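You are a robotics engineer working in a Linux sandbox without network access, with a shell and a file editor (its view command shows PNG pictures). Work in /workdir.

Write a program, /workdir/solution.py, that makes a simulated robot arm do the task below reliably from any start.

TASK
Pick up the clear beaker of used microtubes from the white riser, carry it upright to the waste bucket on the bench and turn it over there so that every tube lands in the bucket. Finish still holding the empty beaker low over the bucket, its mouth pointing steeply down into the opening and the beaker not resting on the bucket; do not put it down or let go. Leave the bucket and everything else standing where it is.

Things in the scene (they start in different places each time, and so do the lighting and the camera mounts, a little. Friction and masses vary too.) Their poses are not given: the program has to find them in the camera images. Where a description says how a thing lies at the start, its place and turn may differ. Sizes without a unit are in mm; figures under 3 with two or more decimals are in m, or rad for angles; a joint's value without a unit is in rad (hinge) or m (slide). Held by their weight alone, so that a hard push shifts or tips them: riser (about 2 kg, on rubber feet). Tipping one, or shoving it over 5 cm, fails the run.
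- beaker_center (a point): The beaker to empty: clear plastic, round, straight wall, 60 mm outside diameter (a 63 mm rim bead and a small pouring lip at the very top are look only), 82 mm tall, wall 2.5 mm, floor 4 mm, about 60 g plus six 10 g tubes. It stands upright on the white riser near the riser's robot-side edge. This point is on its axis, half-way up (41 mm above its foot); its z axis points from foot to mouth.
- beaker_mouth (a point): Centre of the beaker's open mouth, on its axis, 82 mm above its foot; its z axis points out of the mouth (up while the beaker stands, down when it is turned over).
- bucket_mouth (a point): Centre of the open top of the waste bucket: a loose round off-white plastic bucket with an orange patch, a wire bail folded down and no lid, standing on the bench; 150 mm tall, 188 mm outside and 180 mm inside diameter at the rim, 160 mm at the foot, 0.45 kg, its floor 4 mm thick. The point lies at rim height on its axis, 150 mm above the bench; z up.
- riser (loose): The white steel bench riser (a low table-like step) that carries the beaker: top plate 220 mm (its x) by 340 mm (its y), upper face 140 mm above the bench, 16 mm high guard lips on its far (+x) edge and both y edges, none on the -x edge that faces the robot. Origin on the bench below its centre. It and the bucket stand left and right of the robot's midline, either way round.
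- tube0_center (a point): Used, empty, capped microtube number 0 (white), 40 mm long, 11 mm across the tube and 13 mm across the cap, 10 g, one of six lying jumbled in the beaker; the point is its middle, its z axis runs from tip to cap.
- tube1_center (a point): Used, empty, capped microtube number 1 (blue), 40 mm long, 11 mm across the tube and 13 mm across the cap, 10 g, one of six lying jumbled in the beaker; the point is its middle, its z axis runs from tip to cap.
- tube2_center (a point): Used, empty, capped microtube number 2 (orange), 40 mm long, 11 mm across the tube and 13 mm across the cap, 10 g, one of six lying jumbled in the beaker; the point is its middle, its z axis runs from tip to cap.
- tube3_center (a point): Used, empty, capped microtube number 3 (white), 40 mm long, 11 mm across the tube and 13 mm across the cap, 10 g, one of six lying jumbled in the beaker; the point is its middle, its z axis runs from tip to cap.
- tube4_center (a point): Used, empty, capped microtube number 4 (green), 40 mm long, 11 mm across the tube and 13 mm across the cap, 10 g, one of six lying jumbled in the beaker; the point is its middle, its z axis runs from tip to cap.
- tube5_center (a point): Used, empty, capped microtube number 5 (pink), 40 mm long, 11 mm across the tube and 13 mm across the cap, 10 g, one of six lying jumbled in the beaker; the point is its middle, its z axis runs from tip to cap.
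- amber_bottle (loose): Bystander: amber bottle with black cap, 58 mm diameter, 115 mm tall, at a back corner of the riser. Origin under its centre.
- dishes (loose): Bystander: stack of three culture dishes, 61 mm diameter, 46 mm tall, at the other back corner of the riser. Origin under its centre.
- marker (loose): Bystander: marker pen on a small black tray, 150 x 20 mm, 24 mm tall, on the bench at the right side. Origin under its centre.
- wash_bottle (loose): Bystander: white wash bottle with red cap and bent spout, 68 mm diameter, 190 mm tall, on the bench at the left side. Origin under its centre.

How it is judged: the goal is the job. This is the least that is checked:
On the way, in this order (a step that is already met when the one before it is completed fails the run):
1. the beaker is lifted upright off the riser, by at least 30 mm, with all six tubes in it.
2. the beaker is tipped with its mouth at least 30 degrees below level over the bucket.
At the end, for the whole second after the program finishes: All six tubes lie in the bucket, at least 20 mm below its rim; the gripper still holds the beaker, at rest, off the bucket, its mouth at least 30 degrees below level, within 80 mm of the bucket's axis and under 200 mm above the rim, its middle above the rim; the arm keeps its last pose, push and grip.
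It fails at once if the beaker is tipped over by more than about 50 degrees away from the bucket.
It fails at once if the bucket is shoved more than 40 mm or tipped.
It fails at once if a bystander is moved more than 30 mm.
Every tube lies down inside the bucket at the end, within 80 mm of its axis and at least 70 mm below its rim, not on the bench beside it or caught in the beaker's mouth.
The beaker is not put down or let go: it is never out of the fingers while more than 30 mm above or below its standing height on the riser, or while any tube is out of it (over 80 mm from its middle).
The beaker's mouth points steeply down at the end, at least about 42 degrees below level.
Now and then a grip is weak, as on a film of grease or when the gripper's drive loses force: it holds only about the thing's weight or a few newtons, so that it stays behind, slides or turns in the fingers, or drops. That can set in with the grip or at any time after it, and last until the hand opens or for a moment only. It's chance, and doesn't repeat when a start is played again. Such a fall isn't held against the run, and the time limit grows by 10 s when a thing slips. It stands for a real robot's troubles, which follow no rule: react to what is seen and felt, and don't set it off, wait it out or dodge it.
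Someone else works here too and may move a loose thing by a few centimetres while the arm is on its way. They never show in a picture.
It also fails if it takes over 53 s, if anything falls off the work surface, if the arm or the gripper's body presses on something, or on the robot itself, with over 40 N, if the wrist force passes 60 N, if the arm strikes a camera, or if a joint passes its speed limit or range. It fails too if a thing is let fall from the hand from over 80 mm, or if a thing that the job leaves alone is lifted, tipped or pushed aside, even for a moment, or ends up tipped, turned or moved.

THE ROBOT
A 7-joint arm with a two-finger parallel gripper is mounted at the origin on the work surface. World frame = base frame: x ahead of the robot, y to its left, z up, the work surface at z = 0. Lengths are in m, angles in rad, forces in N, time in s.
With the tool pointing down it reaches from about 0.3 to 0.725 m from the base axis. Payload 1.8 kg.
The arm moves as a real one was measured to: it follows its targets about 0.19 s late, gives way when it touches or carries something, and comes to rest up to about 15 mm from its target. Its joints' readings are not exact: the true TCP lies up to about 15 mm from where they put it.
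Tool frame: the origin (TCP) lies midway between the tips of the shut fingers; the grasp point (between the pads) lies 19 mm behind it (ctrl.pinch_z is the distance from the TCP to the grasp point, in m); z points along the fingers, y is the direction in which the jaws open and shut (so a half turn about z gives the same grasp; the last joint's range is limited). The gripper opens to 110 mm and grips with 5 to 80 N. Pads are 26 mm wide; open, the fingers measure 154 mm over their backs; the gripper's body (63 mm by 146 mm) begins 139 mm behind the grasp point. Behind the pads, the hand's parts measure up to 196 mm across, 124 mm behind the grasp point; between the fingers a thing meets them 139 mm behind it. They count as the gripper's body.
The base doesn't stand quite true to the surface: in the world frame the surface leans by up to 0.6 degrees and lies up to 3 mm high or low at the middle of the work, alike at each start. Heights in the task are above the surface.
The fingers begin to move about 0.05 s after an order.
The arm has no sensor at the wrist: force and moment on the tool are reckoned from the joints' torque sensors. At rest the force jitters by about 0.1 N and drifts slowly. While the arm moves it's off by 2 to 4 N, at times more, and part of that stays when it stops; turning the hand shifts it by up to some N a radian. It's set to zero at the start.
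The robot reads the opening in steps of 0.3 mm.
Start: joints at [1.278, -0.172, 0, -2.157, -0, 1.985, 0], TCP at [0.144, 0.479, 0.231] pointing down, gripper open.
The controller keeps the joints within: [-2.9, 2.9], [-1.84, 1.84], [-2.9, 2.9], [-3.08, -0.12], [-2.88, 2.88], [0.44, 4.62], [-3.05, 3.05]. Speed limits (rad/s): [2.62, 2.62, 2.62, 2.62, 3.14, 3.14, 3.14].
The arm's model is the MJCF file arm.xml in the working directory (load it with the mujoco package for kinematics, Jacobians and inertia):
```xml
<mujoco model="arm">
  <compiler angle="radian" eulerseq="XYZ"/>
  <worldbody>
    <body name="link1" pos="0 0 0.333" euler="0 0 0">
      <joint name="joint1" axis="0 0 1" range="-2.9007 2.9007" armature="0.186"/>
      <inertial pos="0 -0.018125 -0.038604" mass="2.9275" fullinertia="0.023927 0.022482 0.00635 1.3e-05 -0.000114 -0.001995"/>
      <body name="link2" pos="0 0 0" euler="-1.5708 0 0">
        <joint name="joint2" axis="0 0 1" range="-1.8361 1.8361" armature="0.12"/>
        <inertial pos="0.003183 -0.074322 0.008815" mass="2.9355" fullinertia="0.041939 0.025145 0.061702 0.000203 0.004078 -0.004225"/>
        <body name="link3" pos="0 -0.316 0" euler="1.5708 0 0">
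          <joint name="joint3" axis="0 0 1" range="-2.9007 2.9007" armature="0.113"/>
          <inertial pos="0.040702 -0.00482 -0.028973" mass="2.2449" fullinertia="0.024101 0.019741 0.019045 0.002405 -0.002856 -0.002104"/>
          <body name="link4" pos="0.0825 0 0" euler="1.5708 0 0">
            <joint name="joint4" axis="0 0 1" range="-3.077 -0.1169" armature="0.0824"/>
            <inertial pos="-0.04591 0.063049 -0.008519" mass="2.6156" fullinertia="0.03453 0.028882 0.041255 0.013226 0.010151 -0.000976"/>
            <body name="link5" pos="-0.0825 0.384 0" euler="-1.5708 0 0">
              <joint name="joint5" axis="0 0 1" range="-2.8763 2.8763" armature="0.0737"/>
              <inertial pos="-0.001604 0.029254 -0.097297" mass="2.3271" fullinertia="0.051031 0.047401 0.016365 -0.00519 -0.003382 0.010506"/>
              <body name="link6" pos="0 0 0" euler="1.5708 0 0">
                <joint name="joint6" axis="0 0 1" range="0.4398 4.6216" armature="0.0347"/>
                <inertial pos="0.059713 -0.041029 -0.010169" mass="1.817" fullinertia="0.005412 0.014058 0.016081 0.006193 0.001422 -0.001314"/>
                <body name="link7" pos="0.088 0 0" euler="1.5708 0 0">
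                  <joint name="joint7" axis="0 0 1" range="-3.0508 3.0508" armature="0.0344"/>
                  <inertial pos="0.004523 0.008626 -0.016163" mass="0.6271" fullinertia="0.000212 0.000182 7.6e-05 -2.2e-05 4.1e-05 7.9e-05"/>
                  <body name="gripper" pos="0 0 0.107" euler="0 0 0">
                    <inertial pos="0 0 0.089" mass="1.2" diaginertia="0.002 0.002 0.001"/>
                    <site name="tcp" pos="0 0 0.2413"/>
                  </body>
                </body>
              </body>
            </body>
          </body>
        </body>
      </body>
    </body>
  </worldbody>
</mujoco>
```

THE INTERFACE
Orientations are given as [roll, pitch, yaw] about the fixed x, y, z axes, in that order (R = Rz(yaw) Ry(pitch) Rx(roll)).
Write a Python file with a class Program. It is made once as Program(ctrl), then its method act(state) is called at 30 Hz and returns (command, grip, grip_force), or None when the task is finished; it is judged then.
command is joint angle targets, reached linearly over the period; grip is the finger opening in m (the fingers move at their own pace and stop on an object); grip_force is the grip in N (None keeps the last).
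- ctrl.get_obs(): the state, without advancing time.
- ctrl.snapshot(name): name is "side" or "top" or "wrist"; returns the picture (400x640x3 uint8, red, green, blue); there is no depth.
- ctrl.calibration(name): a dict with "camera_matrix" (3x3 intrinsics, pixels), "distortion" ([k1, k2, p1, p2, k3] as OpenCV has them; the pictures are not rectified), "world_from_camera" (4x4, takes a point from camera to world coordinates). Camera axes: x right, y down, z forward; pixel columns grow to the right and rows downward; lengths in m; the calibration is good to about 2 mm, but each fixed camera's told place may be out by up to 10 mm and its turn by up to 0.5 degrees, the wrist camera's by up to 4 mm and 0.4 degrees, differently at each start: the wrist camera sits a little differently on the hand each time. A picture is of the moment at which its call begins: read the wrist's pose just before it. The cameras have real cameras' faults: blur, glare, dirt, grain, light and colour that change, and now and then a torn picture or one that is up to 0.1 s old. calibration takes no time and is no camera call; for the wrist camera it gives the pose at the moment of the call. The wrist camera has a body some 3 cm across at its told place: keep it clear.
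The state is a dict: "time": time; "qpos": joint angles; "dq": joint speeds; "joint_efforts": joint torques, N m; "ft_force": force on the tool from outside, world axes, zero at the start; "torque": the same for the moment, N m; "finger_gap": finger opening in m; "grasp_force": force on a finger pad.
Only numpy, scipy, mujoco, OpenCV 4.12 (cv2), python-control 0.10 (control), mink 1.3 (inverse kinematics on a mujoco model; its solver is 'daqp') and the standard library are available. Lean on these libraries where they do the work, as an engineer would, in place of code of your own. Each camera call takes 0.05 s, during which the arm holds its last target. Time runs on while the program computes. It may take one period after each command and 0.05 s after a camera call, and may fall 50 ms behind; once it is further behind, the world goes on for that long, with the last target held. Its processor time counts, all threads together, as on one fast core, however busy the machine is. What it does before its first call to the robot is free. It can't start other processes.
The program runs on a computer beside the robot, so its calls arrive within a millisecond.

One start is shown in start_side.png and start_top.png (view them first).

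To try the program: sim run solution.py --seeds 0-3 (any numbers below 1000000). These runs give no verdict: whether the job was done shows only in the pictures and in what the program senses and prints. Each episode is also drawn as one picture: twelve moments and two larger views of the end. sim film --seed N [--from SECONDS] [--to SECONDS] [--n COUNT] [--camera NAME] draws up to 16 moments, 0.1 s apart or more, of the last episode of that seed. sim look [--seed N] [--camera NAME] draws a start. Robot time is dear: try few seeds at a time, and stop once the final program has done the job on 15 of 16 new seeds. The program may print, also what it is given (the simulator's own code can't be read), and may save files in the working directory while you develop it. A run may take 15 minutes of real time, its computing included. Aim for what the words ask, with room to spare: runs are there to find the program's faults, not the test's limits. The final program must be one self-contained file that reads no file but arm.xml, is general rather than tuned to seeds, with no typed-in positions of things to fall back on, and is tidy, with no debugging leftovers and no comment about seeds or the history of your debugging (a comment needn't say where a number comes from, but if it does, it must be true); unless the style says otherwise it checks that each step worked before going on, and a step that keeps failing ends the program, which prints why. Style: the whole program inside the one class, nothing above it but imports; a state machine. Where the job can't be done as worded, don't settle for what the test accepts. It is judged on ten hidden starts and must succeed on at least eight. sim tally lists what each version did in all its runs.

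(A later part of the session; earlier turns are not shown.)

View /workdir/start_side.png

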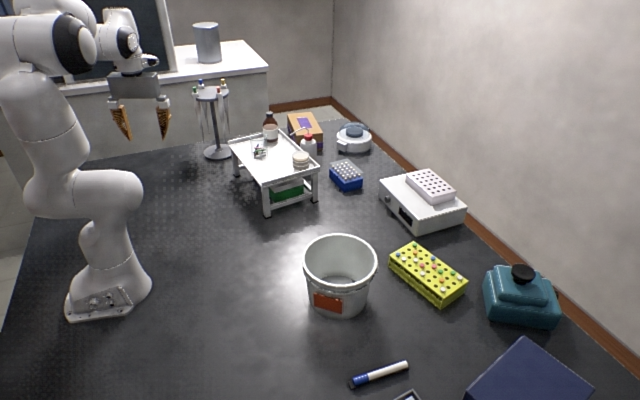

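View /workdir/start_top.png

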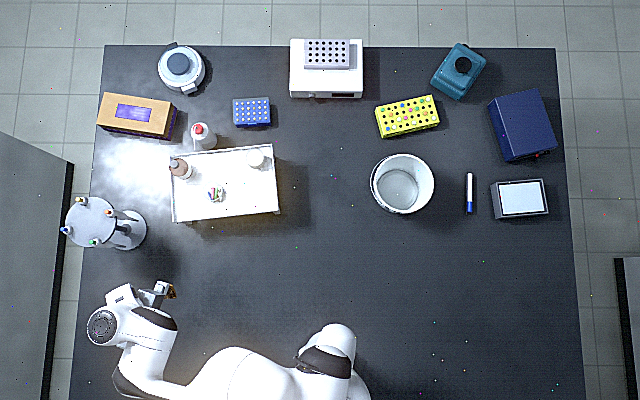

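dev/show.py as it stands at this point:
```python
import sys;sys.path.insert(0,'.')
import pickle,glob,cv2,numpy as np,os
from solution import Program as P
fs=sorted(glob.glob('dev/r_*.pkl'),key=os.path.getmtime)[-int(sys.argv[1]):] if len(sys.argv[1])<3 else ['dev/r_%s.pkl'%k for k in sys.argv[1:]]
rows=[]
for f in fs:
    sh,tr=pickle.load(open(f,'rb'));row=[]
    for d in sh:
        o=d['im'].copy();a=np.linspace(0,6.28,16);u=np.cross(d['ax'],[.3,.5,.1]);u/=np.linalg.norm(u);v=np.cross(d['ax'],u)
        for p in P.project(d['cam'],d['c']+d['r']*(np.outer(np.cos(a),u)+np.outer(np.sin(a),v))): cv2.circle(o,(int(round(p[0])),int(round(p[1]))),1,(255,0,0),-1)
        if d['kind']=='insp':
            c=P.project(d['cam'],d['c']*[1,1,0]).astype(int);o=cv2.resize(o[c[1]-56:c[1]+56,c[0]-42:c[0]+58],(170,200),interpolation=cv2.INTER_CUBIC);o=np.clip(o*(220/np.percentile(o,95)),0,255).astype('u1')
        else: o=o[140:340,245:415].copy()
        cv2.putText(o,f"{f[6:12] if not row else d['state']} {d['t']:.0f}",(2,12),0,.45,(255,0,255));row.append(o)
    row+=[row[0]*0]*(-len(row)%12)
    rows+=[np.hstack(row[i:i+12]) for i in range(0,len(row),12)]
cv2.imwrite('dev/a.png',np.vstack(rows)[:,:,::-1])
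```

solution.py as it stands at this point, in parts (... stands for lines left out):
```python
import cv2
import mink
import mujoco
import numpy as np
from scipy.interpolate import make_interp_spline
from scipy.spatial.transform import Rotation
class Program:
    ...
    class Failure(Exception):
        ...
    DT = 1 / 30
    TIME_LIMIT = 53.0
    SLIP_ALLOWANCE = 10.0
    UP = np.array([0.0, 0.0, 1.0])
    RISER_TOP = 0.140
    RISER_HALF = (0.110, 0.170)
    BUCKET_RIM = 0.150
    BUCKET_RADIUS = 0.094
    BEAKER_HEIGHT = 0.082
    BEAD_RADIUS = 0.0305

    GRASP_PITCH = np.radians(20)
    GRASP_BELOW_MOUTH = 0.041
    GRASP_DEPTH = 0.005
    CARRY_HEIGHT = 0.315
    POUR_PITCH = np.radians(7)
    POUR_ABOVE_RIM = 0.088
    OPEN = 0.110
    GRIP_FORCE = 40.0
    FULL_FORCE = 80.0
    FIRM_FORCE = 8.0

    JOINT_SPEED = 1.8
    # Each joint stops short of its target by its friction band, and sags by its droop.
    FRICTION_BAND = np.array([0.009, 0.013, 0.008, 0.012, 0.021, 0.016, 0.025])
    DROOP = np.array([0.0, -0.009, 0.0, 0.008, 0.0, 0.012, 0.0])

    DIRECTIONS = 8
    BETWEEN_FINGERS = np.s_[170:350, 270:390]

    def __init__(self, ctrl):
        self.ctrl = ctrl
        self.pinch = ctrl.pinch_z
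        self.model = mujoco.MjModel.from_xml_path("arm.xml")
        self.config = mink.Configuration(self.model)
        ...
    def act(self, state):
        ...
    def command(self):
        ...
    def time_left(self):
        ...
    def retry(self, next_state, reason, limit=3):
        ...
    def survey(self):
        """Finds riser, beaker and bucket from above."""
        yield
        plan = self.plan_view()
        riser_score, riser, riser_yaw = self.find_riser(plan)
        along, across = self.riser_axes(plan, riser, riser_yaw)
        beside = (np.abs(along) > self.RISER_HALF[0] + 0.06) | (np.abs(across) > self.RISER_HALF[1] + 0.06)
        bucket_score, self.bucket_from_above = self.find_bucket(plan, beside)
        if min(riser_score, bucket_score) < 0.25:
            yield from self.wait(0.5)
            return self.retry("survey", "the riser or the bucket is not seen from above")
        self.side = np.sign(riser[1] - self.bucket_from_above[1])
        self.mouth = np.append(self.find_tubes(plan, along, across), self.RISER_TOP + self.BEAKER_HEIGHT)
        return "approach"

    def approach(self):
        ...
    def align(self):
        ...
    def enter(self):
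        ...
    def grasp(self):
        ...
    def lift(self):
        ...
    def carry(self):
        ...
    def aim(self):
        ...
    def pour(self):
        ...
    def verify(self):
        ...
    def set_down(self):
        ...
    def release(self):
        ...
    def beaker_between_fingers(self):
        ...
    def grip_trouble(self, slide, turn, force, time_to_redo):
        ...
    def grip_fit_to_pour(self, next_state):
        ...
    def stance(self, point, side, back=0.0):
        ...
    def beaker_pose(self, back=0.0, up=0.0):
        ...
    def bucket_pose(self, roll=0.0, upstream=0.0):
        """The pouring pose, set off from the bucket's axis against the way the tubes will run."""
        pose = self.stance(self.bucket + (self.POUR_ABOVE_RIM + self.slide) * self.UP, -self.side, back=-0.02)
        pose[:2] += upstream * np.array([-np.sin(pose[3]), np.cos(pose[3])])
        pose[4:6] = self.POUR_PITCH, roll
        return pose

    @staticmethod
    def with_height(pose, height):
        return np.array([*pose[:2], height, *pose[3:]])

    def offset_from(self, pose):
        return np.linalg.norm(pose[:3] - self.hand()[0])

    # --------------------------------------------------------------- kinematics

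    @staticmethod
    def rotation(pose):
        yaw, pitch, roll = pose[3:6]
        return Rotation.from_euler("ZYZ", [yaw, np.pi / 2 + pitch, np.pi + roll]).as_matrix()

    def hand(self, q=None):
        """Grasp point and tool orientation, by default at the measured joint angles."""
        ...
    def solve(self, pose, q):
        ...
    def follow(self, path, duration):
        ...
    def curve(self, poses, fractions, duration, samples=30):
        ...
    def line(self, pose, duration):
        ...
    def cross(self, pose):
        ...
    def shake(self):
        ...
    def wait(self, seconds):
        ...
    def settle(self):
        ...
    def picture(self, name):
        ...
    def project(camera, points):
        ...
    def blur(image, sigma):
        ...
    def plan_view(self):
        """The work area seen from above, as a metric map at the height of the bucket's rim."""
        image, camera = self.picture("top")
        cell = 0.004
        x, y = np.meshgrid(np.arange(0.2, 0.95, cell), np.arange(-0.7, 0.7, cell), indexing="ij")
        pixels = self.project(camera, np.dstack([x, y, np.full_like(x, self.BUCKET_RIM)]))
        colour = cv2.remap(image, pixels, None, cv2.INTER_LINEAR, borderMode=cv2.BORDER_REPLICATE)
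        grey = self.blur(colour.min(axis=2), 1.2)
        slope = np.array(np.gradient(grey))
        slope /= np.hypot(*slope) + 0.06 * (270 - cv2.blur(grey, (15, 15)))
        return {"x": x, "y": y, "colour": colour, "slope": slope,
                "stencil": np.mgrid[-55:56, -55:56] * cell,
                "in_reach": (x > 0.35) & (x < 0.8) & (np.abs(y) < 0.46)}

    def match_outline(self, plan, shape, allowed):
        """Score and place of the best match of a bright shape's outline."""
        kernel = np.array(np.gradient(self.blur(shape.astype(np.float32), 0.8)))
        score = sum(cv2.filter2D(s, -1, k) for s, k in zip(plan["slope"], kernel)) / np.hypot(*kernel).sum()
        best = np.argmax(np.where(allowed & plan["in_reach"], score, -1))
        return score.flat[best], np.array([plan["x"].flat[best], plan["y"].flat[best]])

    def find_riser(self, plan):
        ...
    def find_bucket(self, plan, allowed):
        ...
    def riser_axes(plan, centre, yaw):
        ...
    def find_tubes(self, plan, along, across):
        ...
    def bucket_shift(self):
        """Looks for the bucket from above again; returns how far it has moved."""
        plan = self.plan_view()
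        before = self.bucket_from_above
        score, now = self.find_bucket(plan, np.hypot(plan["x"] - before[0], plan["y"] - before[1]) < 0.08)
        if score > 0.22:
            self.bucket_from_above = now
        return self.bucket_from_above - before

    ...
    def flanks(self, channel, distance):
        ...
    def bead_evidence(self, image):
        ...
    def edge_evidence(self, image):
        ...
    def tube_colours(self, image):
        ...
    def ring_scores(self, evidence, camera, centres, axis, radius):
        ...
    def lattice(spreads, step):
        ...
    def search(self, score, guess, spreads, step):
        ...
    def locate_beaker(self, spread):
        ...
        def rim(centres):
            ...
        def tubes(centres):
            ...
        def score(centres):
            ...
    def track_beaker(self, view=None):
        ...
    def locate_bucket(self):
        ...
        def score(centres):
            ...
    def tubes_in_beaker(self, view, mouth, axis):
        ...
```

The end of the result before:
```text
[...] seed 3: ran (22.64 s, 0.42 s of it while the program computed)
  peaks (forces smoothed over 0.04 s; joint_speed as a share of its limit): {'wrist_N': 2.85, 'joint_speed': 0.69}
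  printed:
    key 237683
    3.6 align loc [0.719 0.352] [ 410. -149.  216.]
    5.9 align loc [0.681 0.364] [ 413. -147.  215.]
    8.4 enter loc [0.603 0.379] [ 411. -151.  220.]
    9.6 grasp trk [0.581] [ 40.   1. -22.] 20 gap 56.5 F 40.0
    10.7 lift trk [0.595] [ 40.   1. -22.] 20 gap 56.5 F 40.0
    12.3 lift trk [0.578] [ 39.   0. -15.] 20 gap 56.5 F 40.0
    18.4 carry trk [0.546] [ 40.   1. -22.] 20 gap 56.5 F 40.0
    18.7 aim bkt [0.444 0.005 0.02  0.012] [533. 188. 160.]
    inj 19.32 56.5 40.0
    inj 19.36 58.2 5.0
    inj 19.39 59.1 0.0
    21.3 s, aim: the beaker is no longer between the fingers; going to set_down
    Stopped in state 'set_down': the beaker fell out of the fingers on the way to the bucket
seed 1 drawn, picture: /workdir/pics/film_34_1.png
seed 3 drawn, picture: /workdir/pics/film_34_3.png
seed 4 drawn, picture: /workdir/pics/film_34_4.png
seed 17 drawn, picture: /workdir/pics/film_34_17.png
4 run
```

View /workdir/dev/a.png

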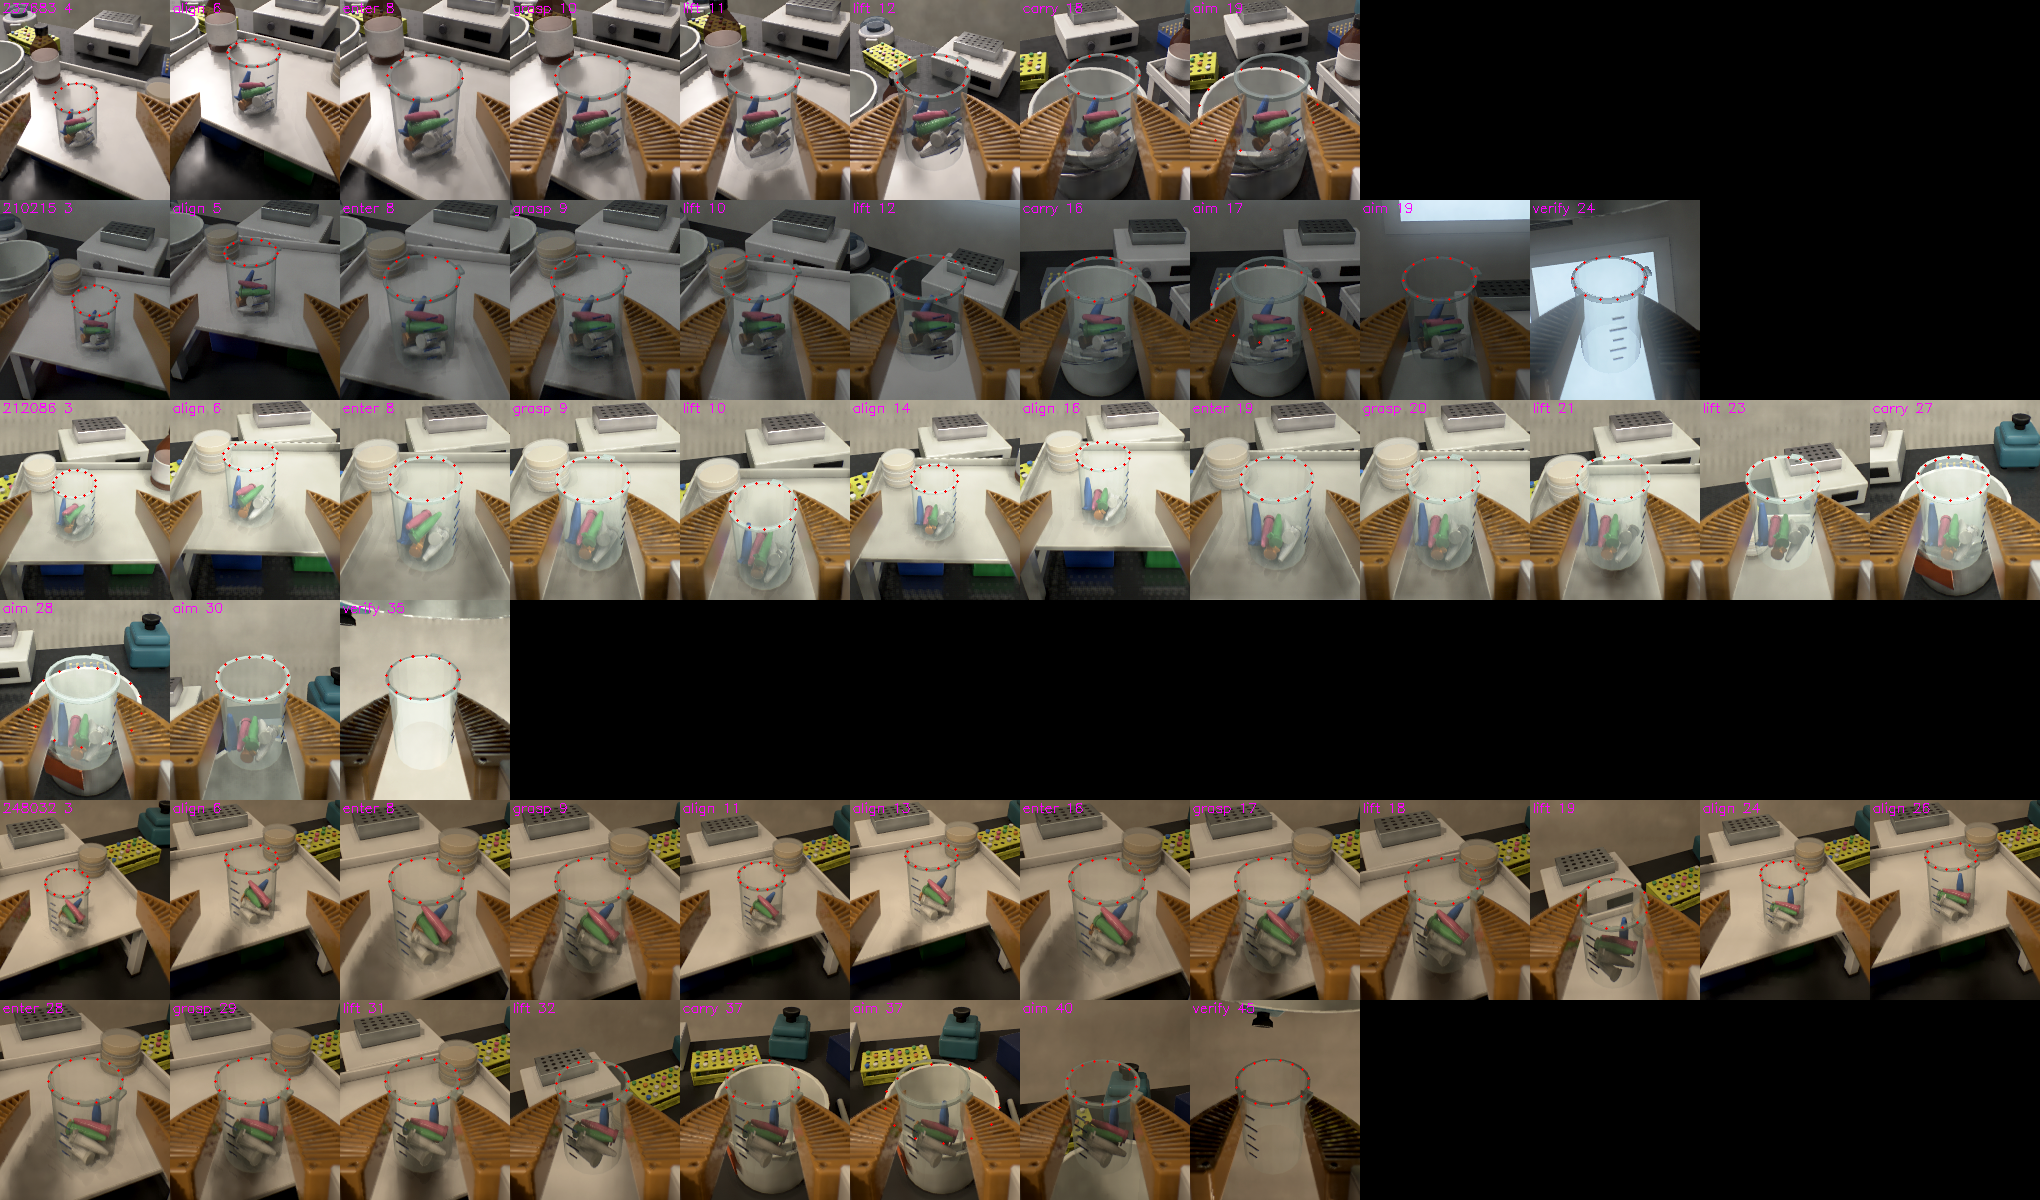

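```bash
cd /workdir; sed -i 's/POUR_ABOVE_RIM = 0.088/POUR_ABOVE_RIM = 0.085/' solution.py
cat > dev/inject.py <<'E'

Logged=Program
class Program(Logged):
    t0=None;n=0
    def survey(s):
        r=yield from Logged.survey(s)
        if s.key==217033: s.mouth[:2]+=[.028,-.03];s.bucket_from_above+=[-.025,.03]
        if s.key==232725: s.mouth[:2]+=[-.035,-.02];s.bucket_from_above+=[.035,.02]
        return r
    def act(s,st):
        r=Logged.act(s,st)
        if r is None: return r
        if s.key==237683:
            s.INSPECT=False
            if s.state=='aim' and s.t0 is None: s.t0=st['time']
            if s.t0 and st['time']-s.t0>.6 and s.n<2: s.n+=1;return r[0],0.0625,5
        if s.key==210215 and s.state in('aim','pour','verify'): return r[0],r[1],5
        return r
E
cat solution.py dev/tail.py dev/inject.py > dev/run.py; sim run dev/run.py --seeds 3,1,11,0; python dev/show.py 4
```

View /workdir/dev/a.png

```text
seed 3: ran (55.1 s, 0.98 s of it while the program computed)
  peaks (forces smoothed over 0.04 s; joint_speed as a share of its limit): {'wrist_N': 2.84, 'joint_speed': 0.69}
  printed:
    key 237683
    3.6 align loc [0.721 0.349] [ 410. -149.  216.]
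    5.9 align loc [0.682 0.364] [ 413. -147.  215.]
    8.4 enter loc [0.602 0.356] [ 411. -151.  220.]
    9.6 grasp trk [0.579] [ 40.   1. -22.] 20 gap 56.5 F 40.0
    10.7 lift trk [0.594] [ 40.   1. -22.] 20 gap 56.5 F 40.0
    12.3 lift trk [0.575] [ 39.   0. -15.] 20 gap 56.5 F 40.0
    18.4 carry trk [0.549] [ 39.   1. -19.] 20 gap 56.5 F 40.0
    18.7 aim bkt [0.446 0.005 0.02  0.012] [533. 188. 160.]
    21.4 aim trk [0.425] [  6.   1. -12.] 14 gap 56.2 F 23.1
    21.4 s, aim: the beaker slid 36 mm and turned 6 degrees in the fingers; going to set_down
    26.9 set_down trk [0.507] [ 3.  3. -9.] 14 gap 55.9 F 23.1
    31.0 align loc [0.677 0.354] [ 408. -146.  215.]
    32.7 align loc [0.703 0.374] [ 411. -144.  214.]
    35.1 enter loc [0.596 0.426] [ 409. -148.  219.]
    36.4 grasp trk [0.562] [ 41.   0. -23.] 20 gap 55.9 F 40.0
    37.5 lift trk [0.543] [ 36.   1. -21.] 20 gap 54.3 F 80.0
    39.1 lift trk [0.543] [ 36.   1. -16.] 20 gap 54.3 F 80.0
    45.2 carry trk [0.563] [ 35.   1. -14.] 20 gap 54.3 F 80.0
    45.5 aim bkt [0.42  0.011 0.016 0.009] [539. 184. 156.]
    48.3 aim trk [0.607] [ 34.   1. -15.] 24 gap 54.3 F 80.0
    53.6 verify trk [0.696] [ 36.   1. -18.] 20 gap 54.3 F 80.0
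    Done: beaker empty, mouth 62 degrees below level, 60 mm above the rim and 7 mm off the bucket's axis.
seed 1: ran (29.92 s, 0.59 s of it while the program computed)
  peaks (forces smoothed over 0.04 s; joint_speed as a share of its limit): {'wrist_N': 3.14, 'joint_speed': 0.68}
  printed:
    key 210215
    3.3 align loc [0.653 0.335] [531. -99. 217.]
    5.0 align loc [0.661 0.378] [534. -97. 217.]
    7.5 enter loc [0.553 0.404] [ 533. -100.  221.]
    8.8 grasp trk [0.535] [ 40.  -2. -24.] 20 gap 57.5 F 39.9
    9.9 lift trk [0.551] [ 40.  -2. -24.] 20 gap 57.5 F 39.9
    11.5 lift trk [0.522] [ 39.  -2. -19.] 20 gap 57.5 F 39.9
    16.1 carry trk [0.531] [ 39.  -2. -20.] 20 gap 57.5 F 39.9
    16.5 aim bkt [ 0.396  0.007 -0.003  0.014] [659. 209. 163.]
    19.1 aim trk [0.632] [ 35.  -2. -18.] 20 gap 58.5 F 5.0
    24.1 verify trk [0.639] [ 36.  -2. -21.] 20 gap 58.5 F 5.0
    Done: beaker empty, mouth 63 degrees below level, 59 mm above the rim and 6 mm off the bucket's axis.
    28.6 done insp [] 
seed 11: ran (30.09 s, 0.42 s of it while the program computed)
  peaks (forces smoothed over 0.04 s; joint_speed as a share of its limit): {'wrist_N': 3.4, 'joint_speed': 0.61}
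  printed:
    key 217033
    3.3 align loc [0.425 0.381] [523. 296. 230.]
    5.0 align loc [0.529 0.377] [529. 299. 222.]
    7.5 enter loc [0.48  0.442] [526. 297. 223.]
    8.8 grasp trk [0.439] [ 36.   2. -19.] 24 gap 57.2 F 40.0
    9.9 lift trk [0.472] [ 36.   2. -18.] 24 gap 57.2 F 40.0
    11.4 lift trk [0.538] [ 37.   2. -17.] 18 gap 57.2 F 40.0
    16.4 carry trk [0.386] [ 35.   3. -20.] 22 gap 57.2 F 40.0
    16.7 aim bkt [ 0.431  0.004  0.003 -0.004] [ 500. -225.  147.]
    19.4 aim trk [0.529] [ 36.   2. -21.] 22 gap 57.2 F 40.0
    24.7 verify trk [0.654] [ 36.   3. -19.] 22 gap 56.9 F 40.0
    Done: beaker empty, mouth 60 degrees below level, 54 mm above the rim and 10 mm off the bucket's axis.
    28.7 done insp [] 
seed 0: ran (30.62 s, 0.62 s of it while the program computed)
  peaks (forces smoothed over 0.04 s; joint_speed as a share of its limit): {'wrist_N': 3.33, 'joint_speed': 0.61}
  printed:
    key 232725
    3.3 align loc [0.388 0.325] [606. 359. 228.]
    5.7 align loc [0.454 0.368] [606. 359. 226.]
    8.1 enter loc [0.556 0.436] [608. 357. 225.]
    9.4 grasp trk [0.411] [ 38.   2. -23.] 20 gap 57.5 F 39.9
    10.5 lift trk [0.384] [ 37.   2. -19.] 20 gap 57.5 F 39.9
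    12.1 lift trk [0.49] [ 37.   1. -16.] 20 gap 55.9 F 41.3
    16.6 carry trk [0.378] [ 33.   3. -14.] 24 gap 55.9 F 40.0
    16.9 aim bkt [ 0.28  -0.012 -0.001  0.005] [ 592. -105.  158.]
    19.7 aim trk [0.488] [ 33.   2. -15.] 24 gap 55.9 F 40.0
    24.7 verify trk [0.65] [ 35.   2. -18.] 20 gap 55.9 F 40.0
    Done: beaker empty, mouth 61 degrees below level, 60 mm above the rim and 6 mm off the bucket's axis.
    29.3 done insp [] 
seed 0 drawn, picture: /workdir/pics/film_38_0.png
seed 1 drawn, picture: /workdir/pics/film_38_1.png
seed 3 drawn, picture: /workdir/pics/film_38_3.png
seed 11 drawn, picture: /workdir/pics/film_38_11.png
4 run
```

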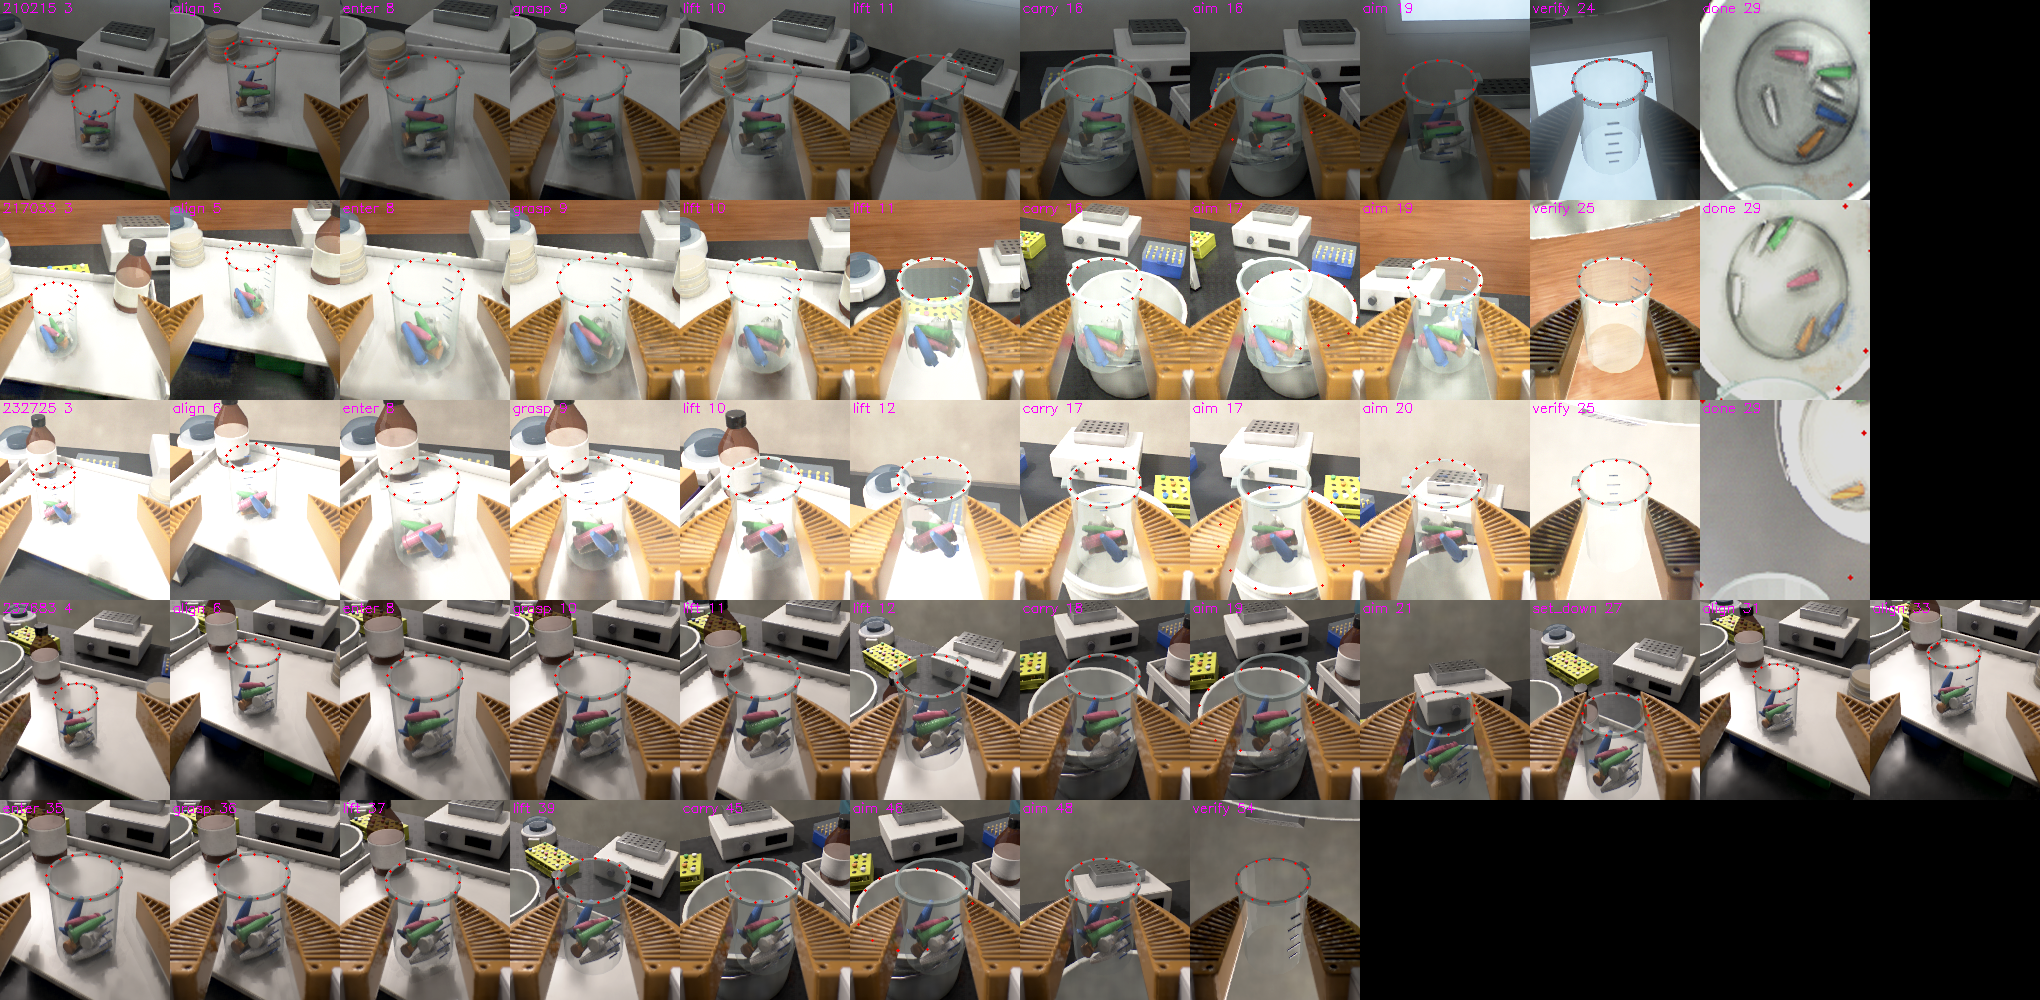

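```bash
cd /workdir; sim film --seed 0 --from 19 --to 30.5 --n 12 --camera top; python - <<'E'
import pickle,numpy as np,cv2
for k in ['232725','237683']:
    sh,tr=pickle.load(open(f'dev/r_{k}.pkl','rb'))
    print([(round(a[0]['time'],2),round(a[0]['finger_gap']*1000,1),round(a[0]['grasp_force'],1)) for a,b in zip(tr[1:],tr) if a[3] not in('grasp','release') and abs(a[0]['grasp_force']-b[0]['grasp_force'])>.5])
sh,tr=pickle.load(open(f'dev/r_232725.pkl','rb'))
cv2.imwrite('dev/b.png',np.hstack([sh[-2]['im'],sh[-1]['im']])[:,:,::-1]);print(sh[-1]['hand'],sh[-1]['c'])
E
ls -t pics | head -1
```

View /workdir/dev/b.png

View /workdir/pics/film_38_0.png

```text
picture: /workdir/pics/part_0_0.png
[]
[(18.97, 58.2, 5.0), (19.0, 59.1, 0.0), (19.1, 55.6, 79.9), (19.27, 54.3, 59.9), (19.3, 55.9, 29.0), (19.33, 55.9, 24.5), (19.37, 56.2, 23.4), (36.96, 56.9, 16.5), (36.99, 57.9, 6.2), (37.02, 54.6, 80.2)]
(array([ 0.51268262, -0.08889858,  0.30275274]), array([[ 9.85772133e-01, -1.67709351e-01,  1.12639400e-02],
       [-1.67708384e-01, -9.85836103e-01, -1.03710248e-03],
       [ 1.12783305e-02, -8.66710449e-04, -9.99936022e-01]])) [ 0.592 -0.105  0.158]
part_0_0.png
```

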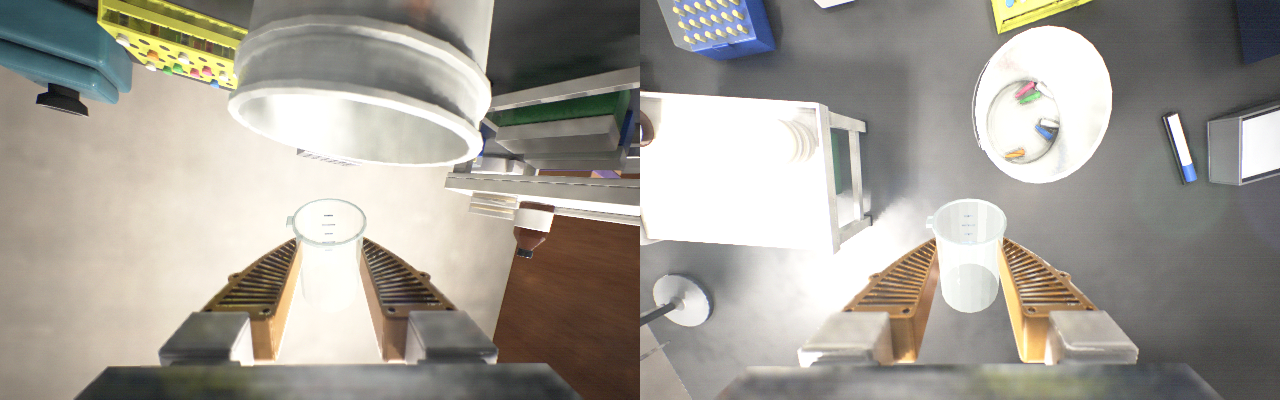

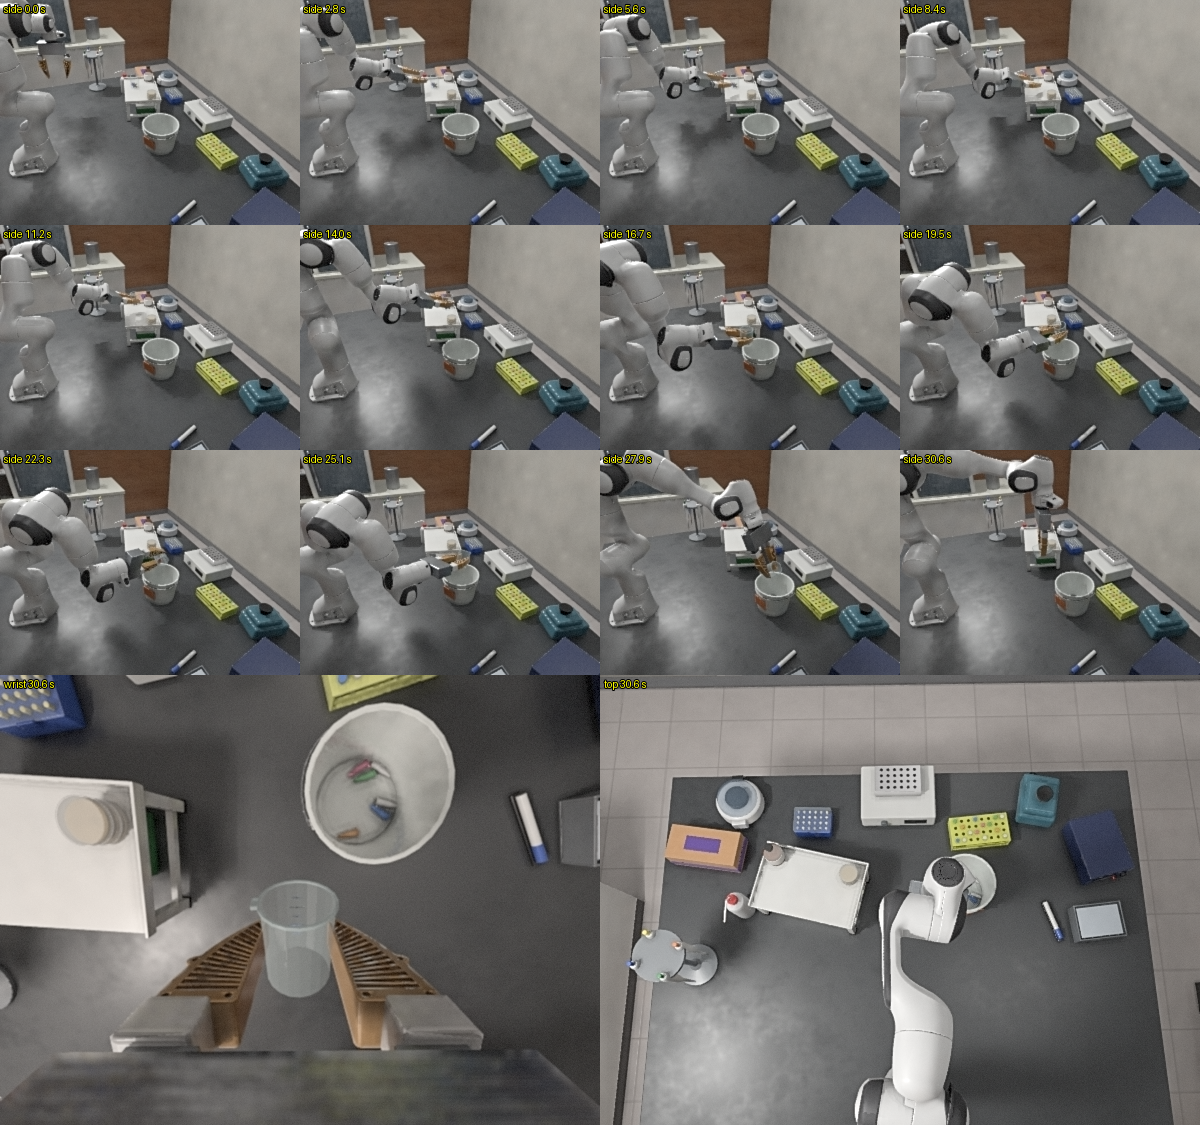

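```bash
cd /workdir; cat > dev/t7.py <<'E'
import sys;sys.path.insert(0,'.')
import pickle,glob,cv2,numpy as np
from solution import Program
np.set_printoptions(precision=3,suppress=True,linewidth=200)
class C: pinch_z=.0189
P=Program(C)
def un(plan,allowed,w):
    a=np.linspace(0,2*np.pi,48,endpoint=False);sx,sy=plan['slope'];acc=0
    for c,s in zip(np.cos(a),np.sin(a)):
        g=-(c*sx+s*sy);g=np.maximum(g,-w*g)-.5*np.abs(c*sy-s*sx)
        acc=acc+cv2.warpAffine(g.astype('f4'),np.array([[1,0,-s*23.8],[0,1,-c*23.8]]),g.shape[::-1])
    acc/=48;b=np.argmax(np.where(allowed&plan['in_reach'],acc,-1));return acc.flat[b],np.array([plan['x'].flat[b],plan['y'].flat[b]])
for f in sorted(glob.glob('dev/p_*.pkl')):
    d=pickle.load(open(f,'rb'));P.picture=lambda n:(np.median(d['top'][1],0).astype('f4'),d['top'][0])
    pl=P.plan_view();rs,r,yaw=P.find_riser(pl);al,ac=P.riser_axes(pl,r,yaw);bs=(abs(al)>.17)|(abs(ac)>.23);o=[]
    for fn in (P.find_bucket,lambda p,a:un(p,a,.7)):
        s,b=fn(pl,bs);dist=np.hypot(pl['x']-b[0],pl['y']-b[1]);o+=[s,fn(pl,bs&(dist>.015))[0],fn(pl,bs&(dist>.04))[0],b[0],b[1]]
    print(f[4:13],np.array(o))
E
python dev/t7.py
```

```text
p_0_50998 [0.661 0.35  0.35  0.528 0.172 0.803 0.438 0.284 0.528 0.168]
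p_1_51255 [ 0.547  0.347  0.177  0.616 -0.296  0.726  0.455  0.267  0.616 -0.296]
p_2_51467 [ 0.683  0.302  0.169  0.604 -0.104  0.79   0.532  0.232  0.604 -0.104]
p_3_51514 [0.762 0.493 0.226 0.652 0.208 0.789 0.489 0.286 0.652 0.212]
p_x206053 [0.623 0.261 0.156 0.58  0.236 0.769 0.447 0.224 0.58  0.236]
p_x212086 [ 0.816  0.431  0.189  0.616 -0.256  0.836  0.438  0.233  0.616 -0.256]
p_x217033 [ 0.788  0.493  0.493  0.496 -0.224  0.815  0.428  0.428  0.496 -0.224]
p_x220253 [0.709 0.329 0.172 0.496 0.196 0.816 0.483 0.218 0.496 0.196]
p_x221879 [ 0.365  0.339  0.339  0.584 -0.304  0.644  0.376  0.358  0.576 -0.296]
p_x222275 [0.78  0.431 0.241 0.532 0.296 0.829 0.425 0.268 0.532 0.296]
p_x225168 [0.788 0.476 0.228 0.632 0.2   0.823 0.484 0.29  0.632 0.2  ]
p_x229793 [0.722 0.347 0.255 0.516 0.192 0.816 0.437 0.246 0.516 0.192]
p_x234050 [0.82  0.532 0.2   0.696 0.136 0.84  0.506 0.272 0.696 0.14 ]
p_x242861 [0.781 0.466 0.218 0.608 0.096 0.823 0.481 0.276 0.608 0.096]
p_x244158 [ 0.62   0.259  0.147  0.536 -0.24   0.784  0.446  0.24   0.536 -0.24 ]
p_x246489 [0.673 0.31  0.258 0.532 0.276 0.79  0.377 0.327 0.532 0.272]
p_x247656 [ 0.789  0.472  0.145  0.52  -0.152  0.839  0.458  0.305  0.52  -0.152]
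p_x247859 [0.67  0.309 0.298 0.616 0.256 0.788 0.44  0.239 0.616 0.256]
p_x248032 [ 0.701  0.302  0.212  0.544 -0.328  0.792  0.417  0.213  0.548 -0.332]
p_x249366 [ 0.703  0.318  0.201  0.58  -0.288  0.791  0.484  0.243  0.58  -0.292]
```

```bash
cd /workdir; python - <<'E'
import re
s=open('solution.py').read()
def rep(a,b):
    global s
    assert s.count(a)==1,a
    s=s.replace(a,b)
def between(a,b,new):
    global s
    i=s.index(a);j=s.index(b,i);s=s[:i]+new+s[j:]
rep("        cell = 0.004\n","")
rep("np.arange(0.2, 0.95, cell), np.arange(-0.7, 0.7, cell)","np.arange(0.14, 1.02, self.CELL), np.arange(-0.7, 0.7, self.CELL)")
rep("    DIRECTIONS = 8\n","    CELL = 0.004\n    DIRECTIONS = 8\n")
rep('''                "stencil": np.mgrid[-55:56, -55:56] * cell,
''','')
between("    def match_outline","    @staticmethod\n    def riser_axes",'''    def match_outline(self, plan, outline, allowed):
        """Score and place of the best match of an outline, given as (outward angle, points) pieces.

        The thing is expected to be brighter than the bench, but glare may reverse an edge.
        """
        slope_x, slope_y = plan["slope"]
        total, count = np.zeros_like(slope_x), 0
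        for angle, points in outline:
            c, s = np.float32(np.cos(angle)), np.float32(np.sin(angle))
            inward = -(c * slope_x + s * slope_y)
            edge = np.maximum(inward, -0.7 * inward) - 0.5 * np.abs(c * slope_y - s * slope_x)
            for offset in np.round(np.array(points) / self.CELL).astype(int):
                total += np.roll(edge, -offset, axis=(0, 1))
                count += 1
        best = np.argmax(np.where(allowed & plan["in_reach"], total, -np.inf))
        return total.flat[best] / count, np.array([plan["x"].flat[best], plan["y"].flat[best]])

    def find_riser(self, plan):
        fits = []
        for yaw in np.radians(np.arange(-33, 34, 3)):
            outline = []
            for k in range(4):
                angle, out, half = yaw + k * np.pi / 2, self.RISER_HALF[k % 2], self.RISER_HALF[1 - k % 2]
                c, s = np.cos(angle), np.sin(angle)
                outline.append((angle, [(out * c - t * s, out * s + t * c) for t in np.linspace(-0.9, 0.9, 14) * half]))
            fits.append((*self.match_outline(plan, outline, True), yaw))
        return max(fits, key=lambda fit: fit[0])

    def find_bucket(self, plan, allowed):
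        angles = np.linspace(0, 2 * np.pi, 48, endpoint=False)
        outline = [(a, [self.BUCKET_RADIUS * np.array([np.cos(a), np.sin(a)])]) for a in angles]
        return self.match_outline(plan, outline, allowed)

''')
between("        score, now = self.find_bucket","        return self.bucket_from_above - before",'''        distance = np.hypot(plan["x"] - before[0], plan["y"] - before[1])
        score, now = self.find_bucket(plan, distance < 0.08)
        if score > max(0.35, self.find_bucket(plan, distance < 0.006)[0] + 0.1):
            self.bucket_from_above = now
''')
rep("min(riser_score, bucket_score) < 0.25","min(riser_score, bucket_score) < 0.35")
open('dev/solution_dbg.py','w').write(s)
s=re.sub(r" *self\.dbg = .*\n","",s)
open('solution.py','w').write(s)
E
cat > dev/t7.py <<'E'
import sys;sys.path.insert(0,'.')
import pickle,glob,cv2,numpy as np,time
from solution import Program
np.set_printoptions(precision=3,suppress=True,linewidth=200)
class C: pinch_z=.0189
P=Program(C)
for f in sorted(glob.glob('dev/p_*.pkl')):
    d=pickle.load(open(f,'rb'));P.picture=lambda n:(np.median(d['top'][1],0).astype('f4'),d['top'][0]);t=time.process_time()
    pl=P.plan_view();rs,r,yaw=P.find_riser(pl);al,ac=P.riser_axes(pl,r,yaw);bs=(abs(al)>.17)|(abs(ac)>.23)
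    s,b=P.find_bucket(pl,bs);tb=P.find_tubes(pl,al,ac);t=time.process_time()-t;dist=np.hypot(pl['x']-b[0],pl['y']-b[1]);s2=P.find_bucket(pl,bs&(dist>.04))[0]
    pl['in_reach']&=np.hypot(pl['x']-r[0],pl['y']-r[1])>.04
    print(f[4:13],np.array([rs,P.find_riser(pl)[0]]),r,round(yaw,2),np.array([s,s2]),b,tb,round(t,2))
E
python dev/t7.py
cat > dev/inject.py <<'E'

Logged=Program
class Program(Logged):
    INSPECT=False;n=0;m=0
    def tubes_in_beaker(s,*a):
        s.n+=1;return Logged.tubes_in_beaker(s,*a) or (s.key==221879 and s.n==1)
    def track_beaker(s,view=None):
        ok=Logged.track_beaker(s,view)
        if s.key==221879 and s.state=='verify' and s.m==0:
            s.m=1;s.held=(s.held[0],Rotation.from_euler('y',16,degrees=True).apply(s.held[1]))
        return ok
    def aim(s):
        g=Logged.aim(s);k=0
        while True:
            try: next(g)
            except StopIteration as e: return e.value
            k+=1
            if k==1 and s.key==225168: s.bucket[:2]+=[.02,.03];s.bucket_from_above=s.bucket_from_above+[.02,.03]
            yield
    def bucket_shift(s):
        r=Logged.bucket_shift(s);print('shift',r);return r
E
cat dev/solution_dbg.py dev/tail.py dev/inject.py > dev/run.py; sim run dev/run.py --seeds 15,9; python dev/show.py 2
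```

View /workdir/dev/a.png

```text
p_0_50998 [0.764 0.392] [ 0.484 -0.144] 0.05 [0.792 0.292] [0.528 0.168] [ 0.42  -0.164] 0.08
p_1_51255 [0.727 0.393] [0.712 0.124] -0.21 [0.698 0.293] [ 0.624 -0.3  ] [0.672 0.14 ] 0.08
p_2_51467 [0.73  0.415] [0.648 0.304] -0.26 [0.777 0.24 ] [ 0.604 -0.104] [0.62 0.34] 0.07
p_3_51514 [0.829 0.42 ] [ 0.6   -0.104] 0.21 [0.781 0.29 ] [0.652 0.212] [ 0.536 -0.088] 0.07
p_x206053 [0.713 0.349] [ 0.656 -0.068] -0.16 [0.741 0.23 ] [0.58  0.236] [ 0.6   -0.088] 0.07
p_x212086 [0.828 0.409] [0.62  0.108] -0.21 [0.834 0.237] [ 0.616 -0.256] [0.592 0.176] 0.07
p_x217033 [0.789 0.424] [0.564 0.292] -0.21 [0.811 0.437] [ 0.496 -0.224] [0.512 0.3  ] 0.07
p_x220253 [0.745 0.409] [ 0.5  -0.18] -0.05 [0.81  0.221] [0.496 0.196] [ 0.46  -0.212] 0.08
p_x221879 [0.799 0.385] [0.54  0.196] -0.21 [0.646 0.369] [ 0.576 -0.296] [0.508 0.248] 0.07
p_x222275 [0.816 0.434] [ 0.66  -0.176] -0.1 [0.829 0.267] [0.532 0.296] [ 0.632 -0.152] 0.08
p_x225168 [0.819 0.413] [ 0.632 -0.096] 0.16 [0.817 0.304] [0.632 0.2  ] [ 0.588 -0.112] 0.08
p_x229793 [0.728 0.435] [ 0.664 -0.192] -0.16 [0.807 0.25 ] [0.516 0.192] [ 0.62  -0.248] 0.08
p_x234050 [0.853 0.47 ] [ 0.672 -0.18 ] -0.21 [0.841 0.278] [0.696 0.14 ] [ 0.612 -0.196] 0.07
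p_x242861 [0.675 0.396] [ 0.612 -0.216] 0.16 [0.818 0.285] [0.608 0.096] [ 0.552 -0.184] 0.07
p_x244158 [0.664 0.386] [0.508 0.188] 0.16 [0.772 0.242] [ 0.536 -0.24 ] [0.472 0.156] 0.07
p_x246489 [0.757 0.42 ] [ 0.528 -0.084] -0.1 [0.774 0.348] [0.532 0.276] [ 0.484 -0.116] 0.07
p_x247656 [0.785 0.427] [0.62  0.144] -0.05 [0.836 0.304] [ 0.52  -0.152] [0.556 0.084] 0.08
p_x247859 [0.69  0.423] [ 0.508 -0.208] -0.21 [0.778 0.251] [0.616 0.256] [ 0.48  -0.136] 0.07
p_x248032 [0.781 0.396] [0.64 0.12] -0.05 [0.772 0.221] [ 0.548 -0.328] [0.572 0.08 ] 0.07
p_x249366 [0.784 0.397] [0.672 0.18 ] -0.16 [0.781 0.253] [ 0.58  -0.292] [0.648 0.232] 0.08
seed 15: ran (32.08 s, 0.62 s of it while the program computed)
  peaks (forces smoothed over 0.04 s; joint_speed as a share of its limit): {'wrist_N': 3.38, 'joint_speed': 0.64}
  printed:
    key 221879
    3.2 align loc [0.606 0.345] [517. 248. 228.]
    5.5 align loc [0.616 0.36 ] [517. 249. 225.]
    8.1 enter loc [0.499 0.416] [514. 247. 227.]
    9.9 enter loc [0.509 0.416] [516. 247. 226.]
    11.1 grasp trk [0.522] [ 37.  -3. -19.] 20 gap 56.2 F 40.0
    12.2 lift trk [0.545] [ 37.  -3. -19.] 20 gap 56.2 F 40.0
    13.8 lift trk [0.631] [ 37.  -2. -14.] 20 gap 56.2 F 40.0
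    18.5 carry trk [0.678] [ 37.  -3. -15.] 20 gap 56.2 F 40.0
    shift [0. 0.]
    18.8 aim bkt [ 0.411 -0.005  0.001  0.005] [ 571. -295.  159.]
    shift [0. 0.]
    21.5 aim trk [0.659] [ 37.  -3. -14.] 20 gap 56.2 F 40.0
    26.4 verify trk [0.725] [ 38.  -2. -20.] 20 gap 56.2 F 40.0
    28.3 s, verify: the mouth points only 46 degrees down; going to verify
    28.4 verify trk [0.643] [ 37.  -2. -14.] 24 gap 56.2 F 40.0
    30.6 s, verify: tubes are still seen in the beaker; going to verify
    30.6 verify trk [0.736] [ 37.  -3. -13.] 24 gap 56.2 F 40.0
    Done: beaker empty, mouth 68 degrees below level, 93 mm above the rim and 12 mm off the bucket's axis.
seed 9: ran (27.79 s, 0.46 s of it while the program computed)
  peaks (forces smoothed over 0.04 s; joint_speed as a share of its limit): {'wrist_N': 2.95, 'joint_speed': 0.66}
  printed:
    key 225168
    3.2 align loc [0.623 0.316] [ 565. -105.  221.]
    4.9 align loc [0.573 0.334] [ 567. -104.  221.]
    7.4 enter loc [0.542 0.382] [ 567. -106.  223.]
    8.6 grasp trk [0.498] [ 38.   2. -22.] 20 gap 56.9 F 39.9
    9.7 lift trk [0.498] [ 38.   2. -23.] 20 gap 56.9 F 39.9
    11.3 lift trk [0.504] [ 37.   2. -19.] 24 gap 56.9 F 39.9
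    15.9 carry trk [0.524] [ 36.   2. -15.] 24 gap 56.9 F 39.9
    shift [0. 0.]
    16.2 aim bkt [ 0.367 -0.004  0.007  0.01 ] [628. 207. 161.]
    shift [-0.016 -0.03 ]
    shift [0. 0.]
    21.3 aim trk [0.752] [ 36.   2. -14.] 24 gap 56.9 F 39.9
    26.4 verify trk [0.654] [ 38.   2. -17.] 24 gap 56.9 F 40.0
    Done: beaker empty, mouth 59 degrees below level, 56 mm above the rim and 7 mm off the bucket's axis.
seed 9 drawn, picture: /workdir/pics/film_40_9.png
seed 15 drawn, picture: /workdir/pics/film_40_15.png
2 run
```

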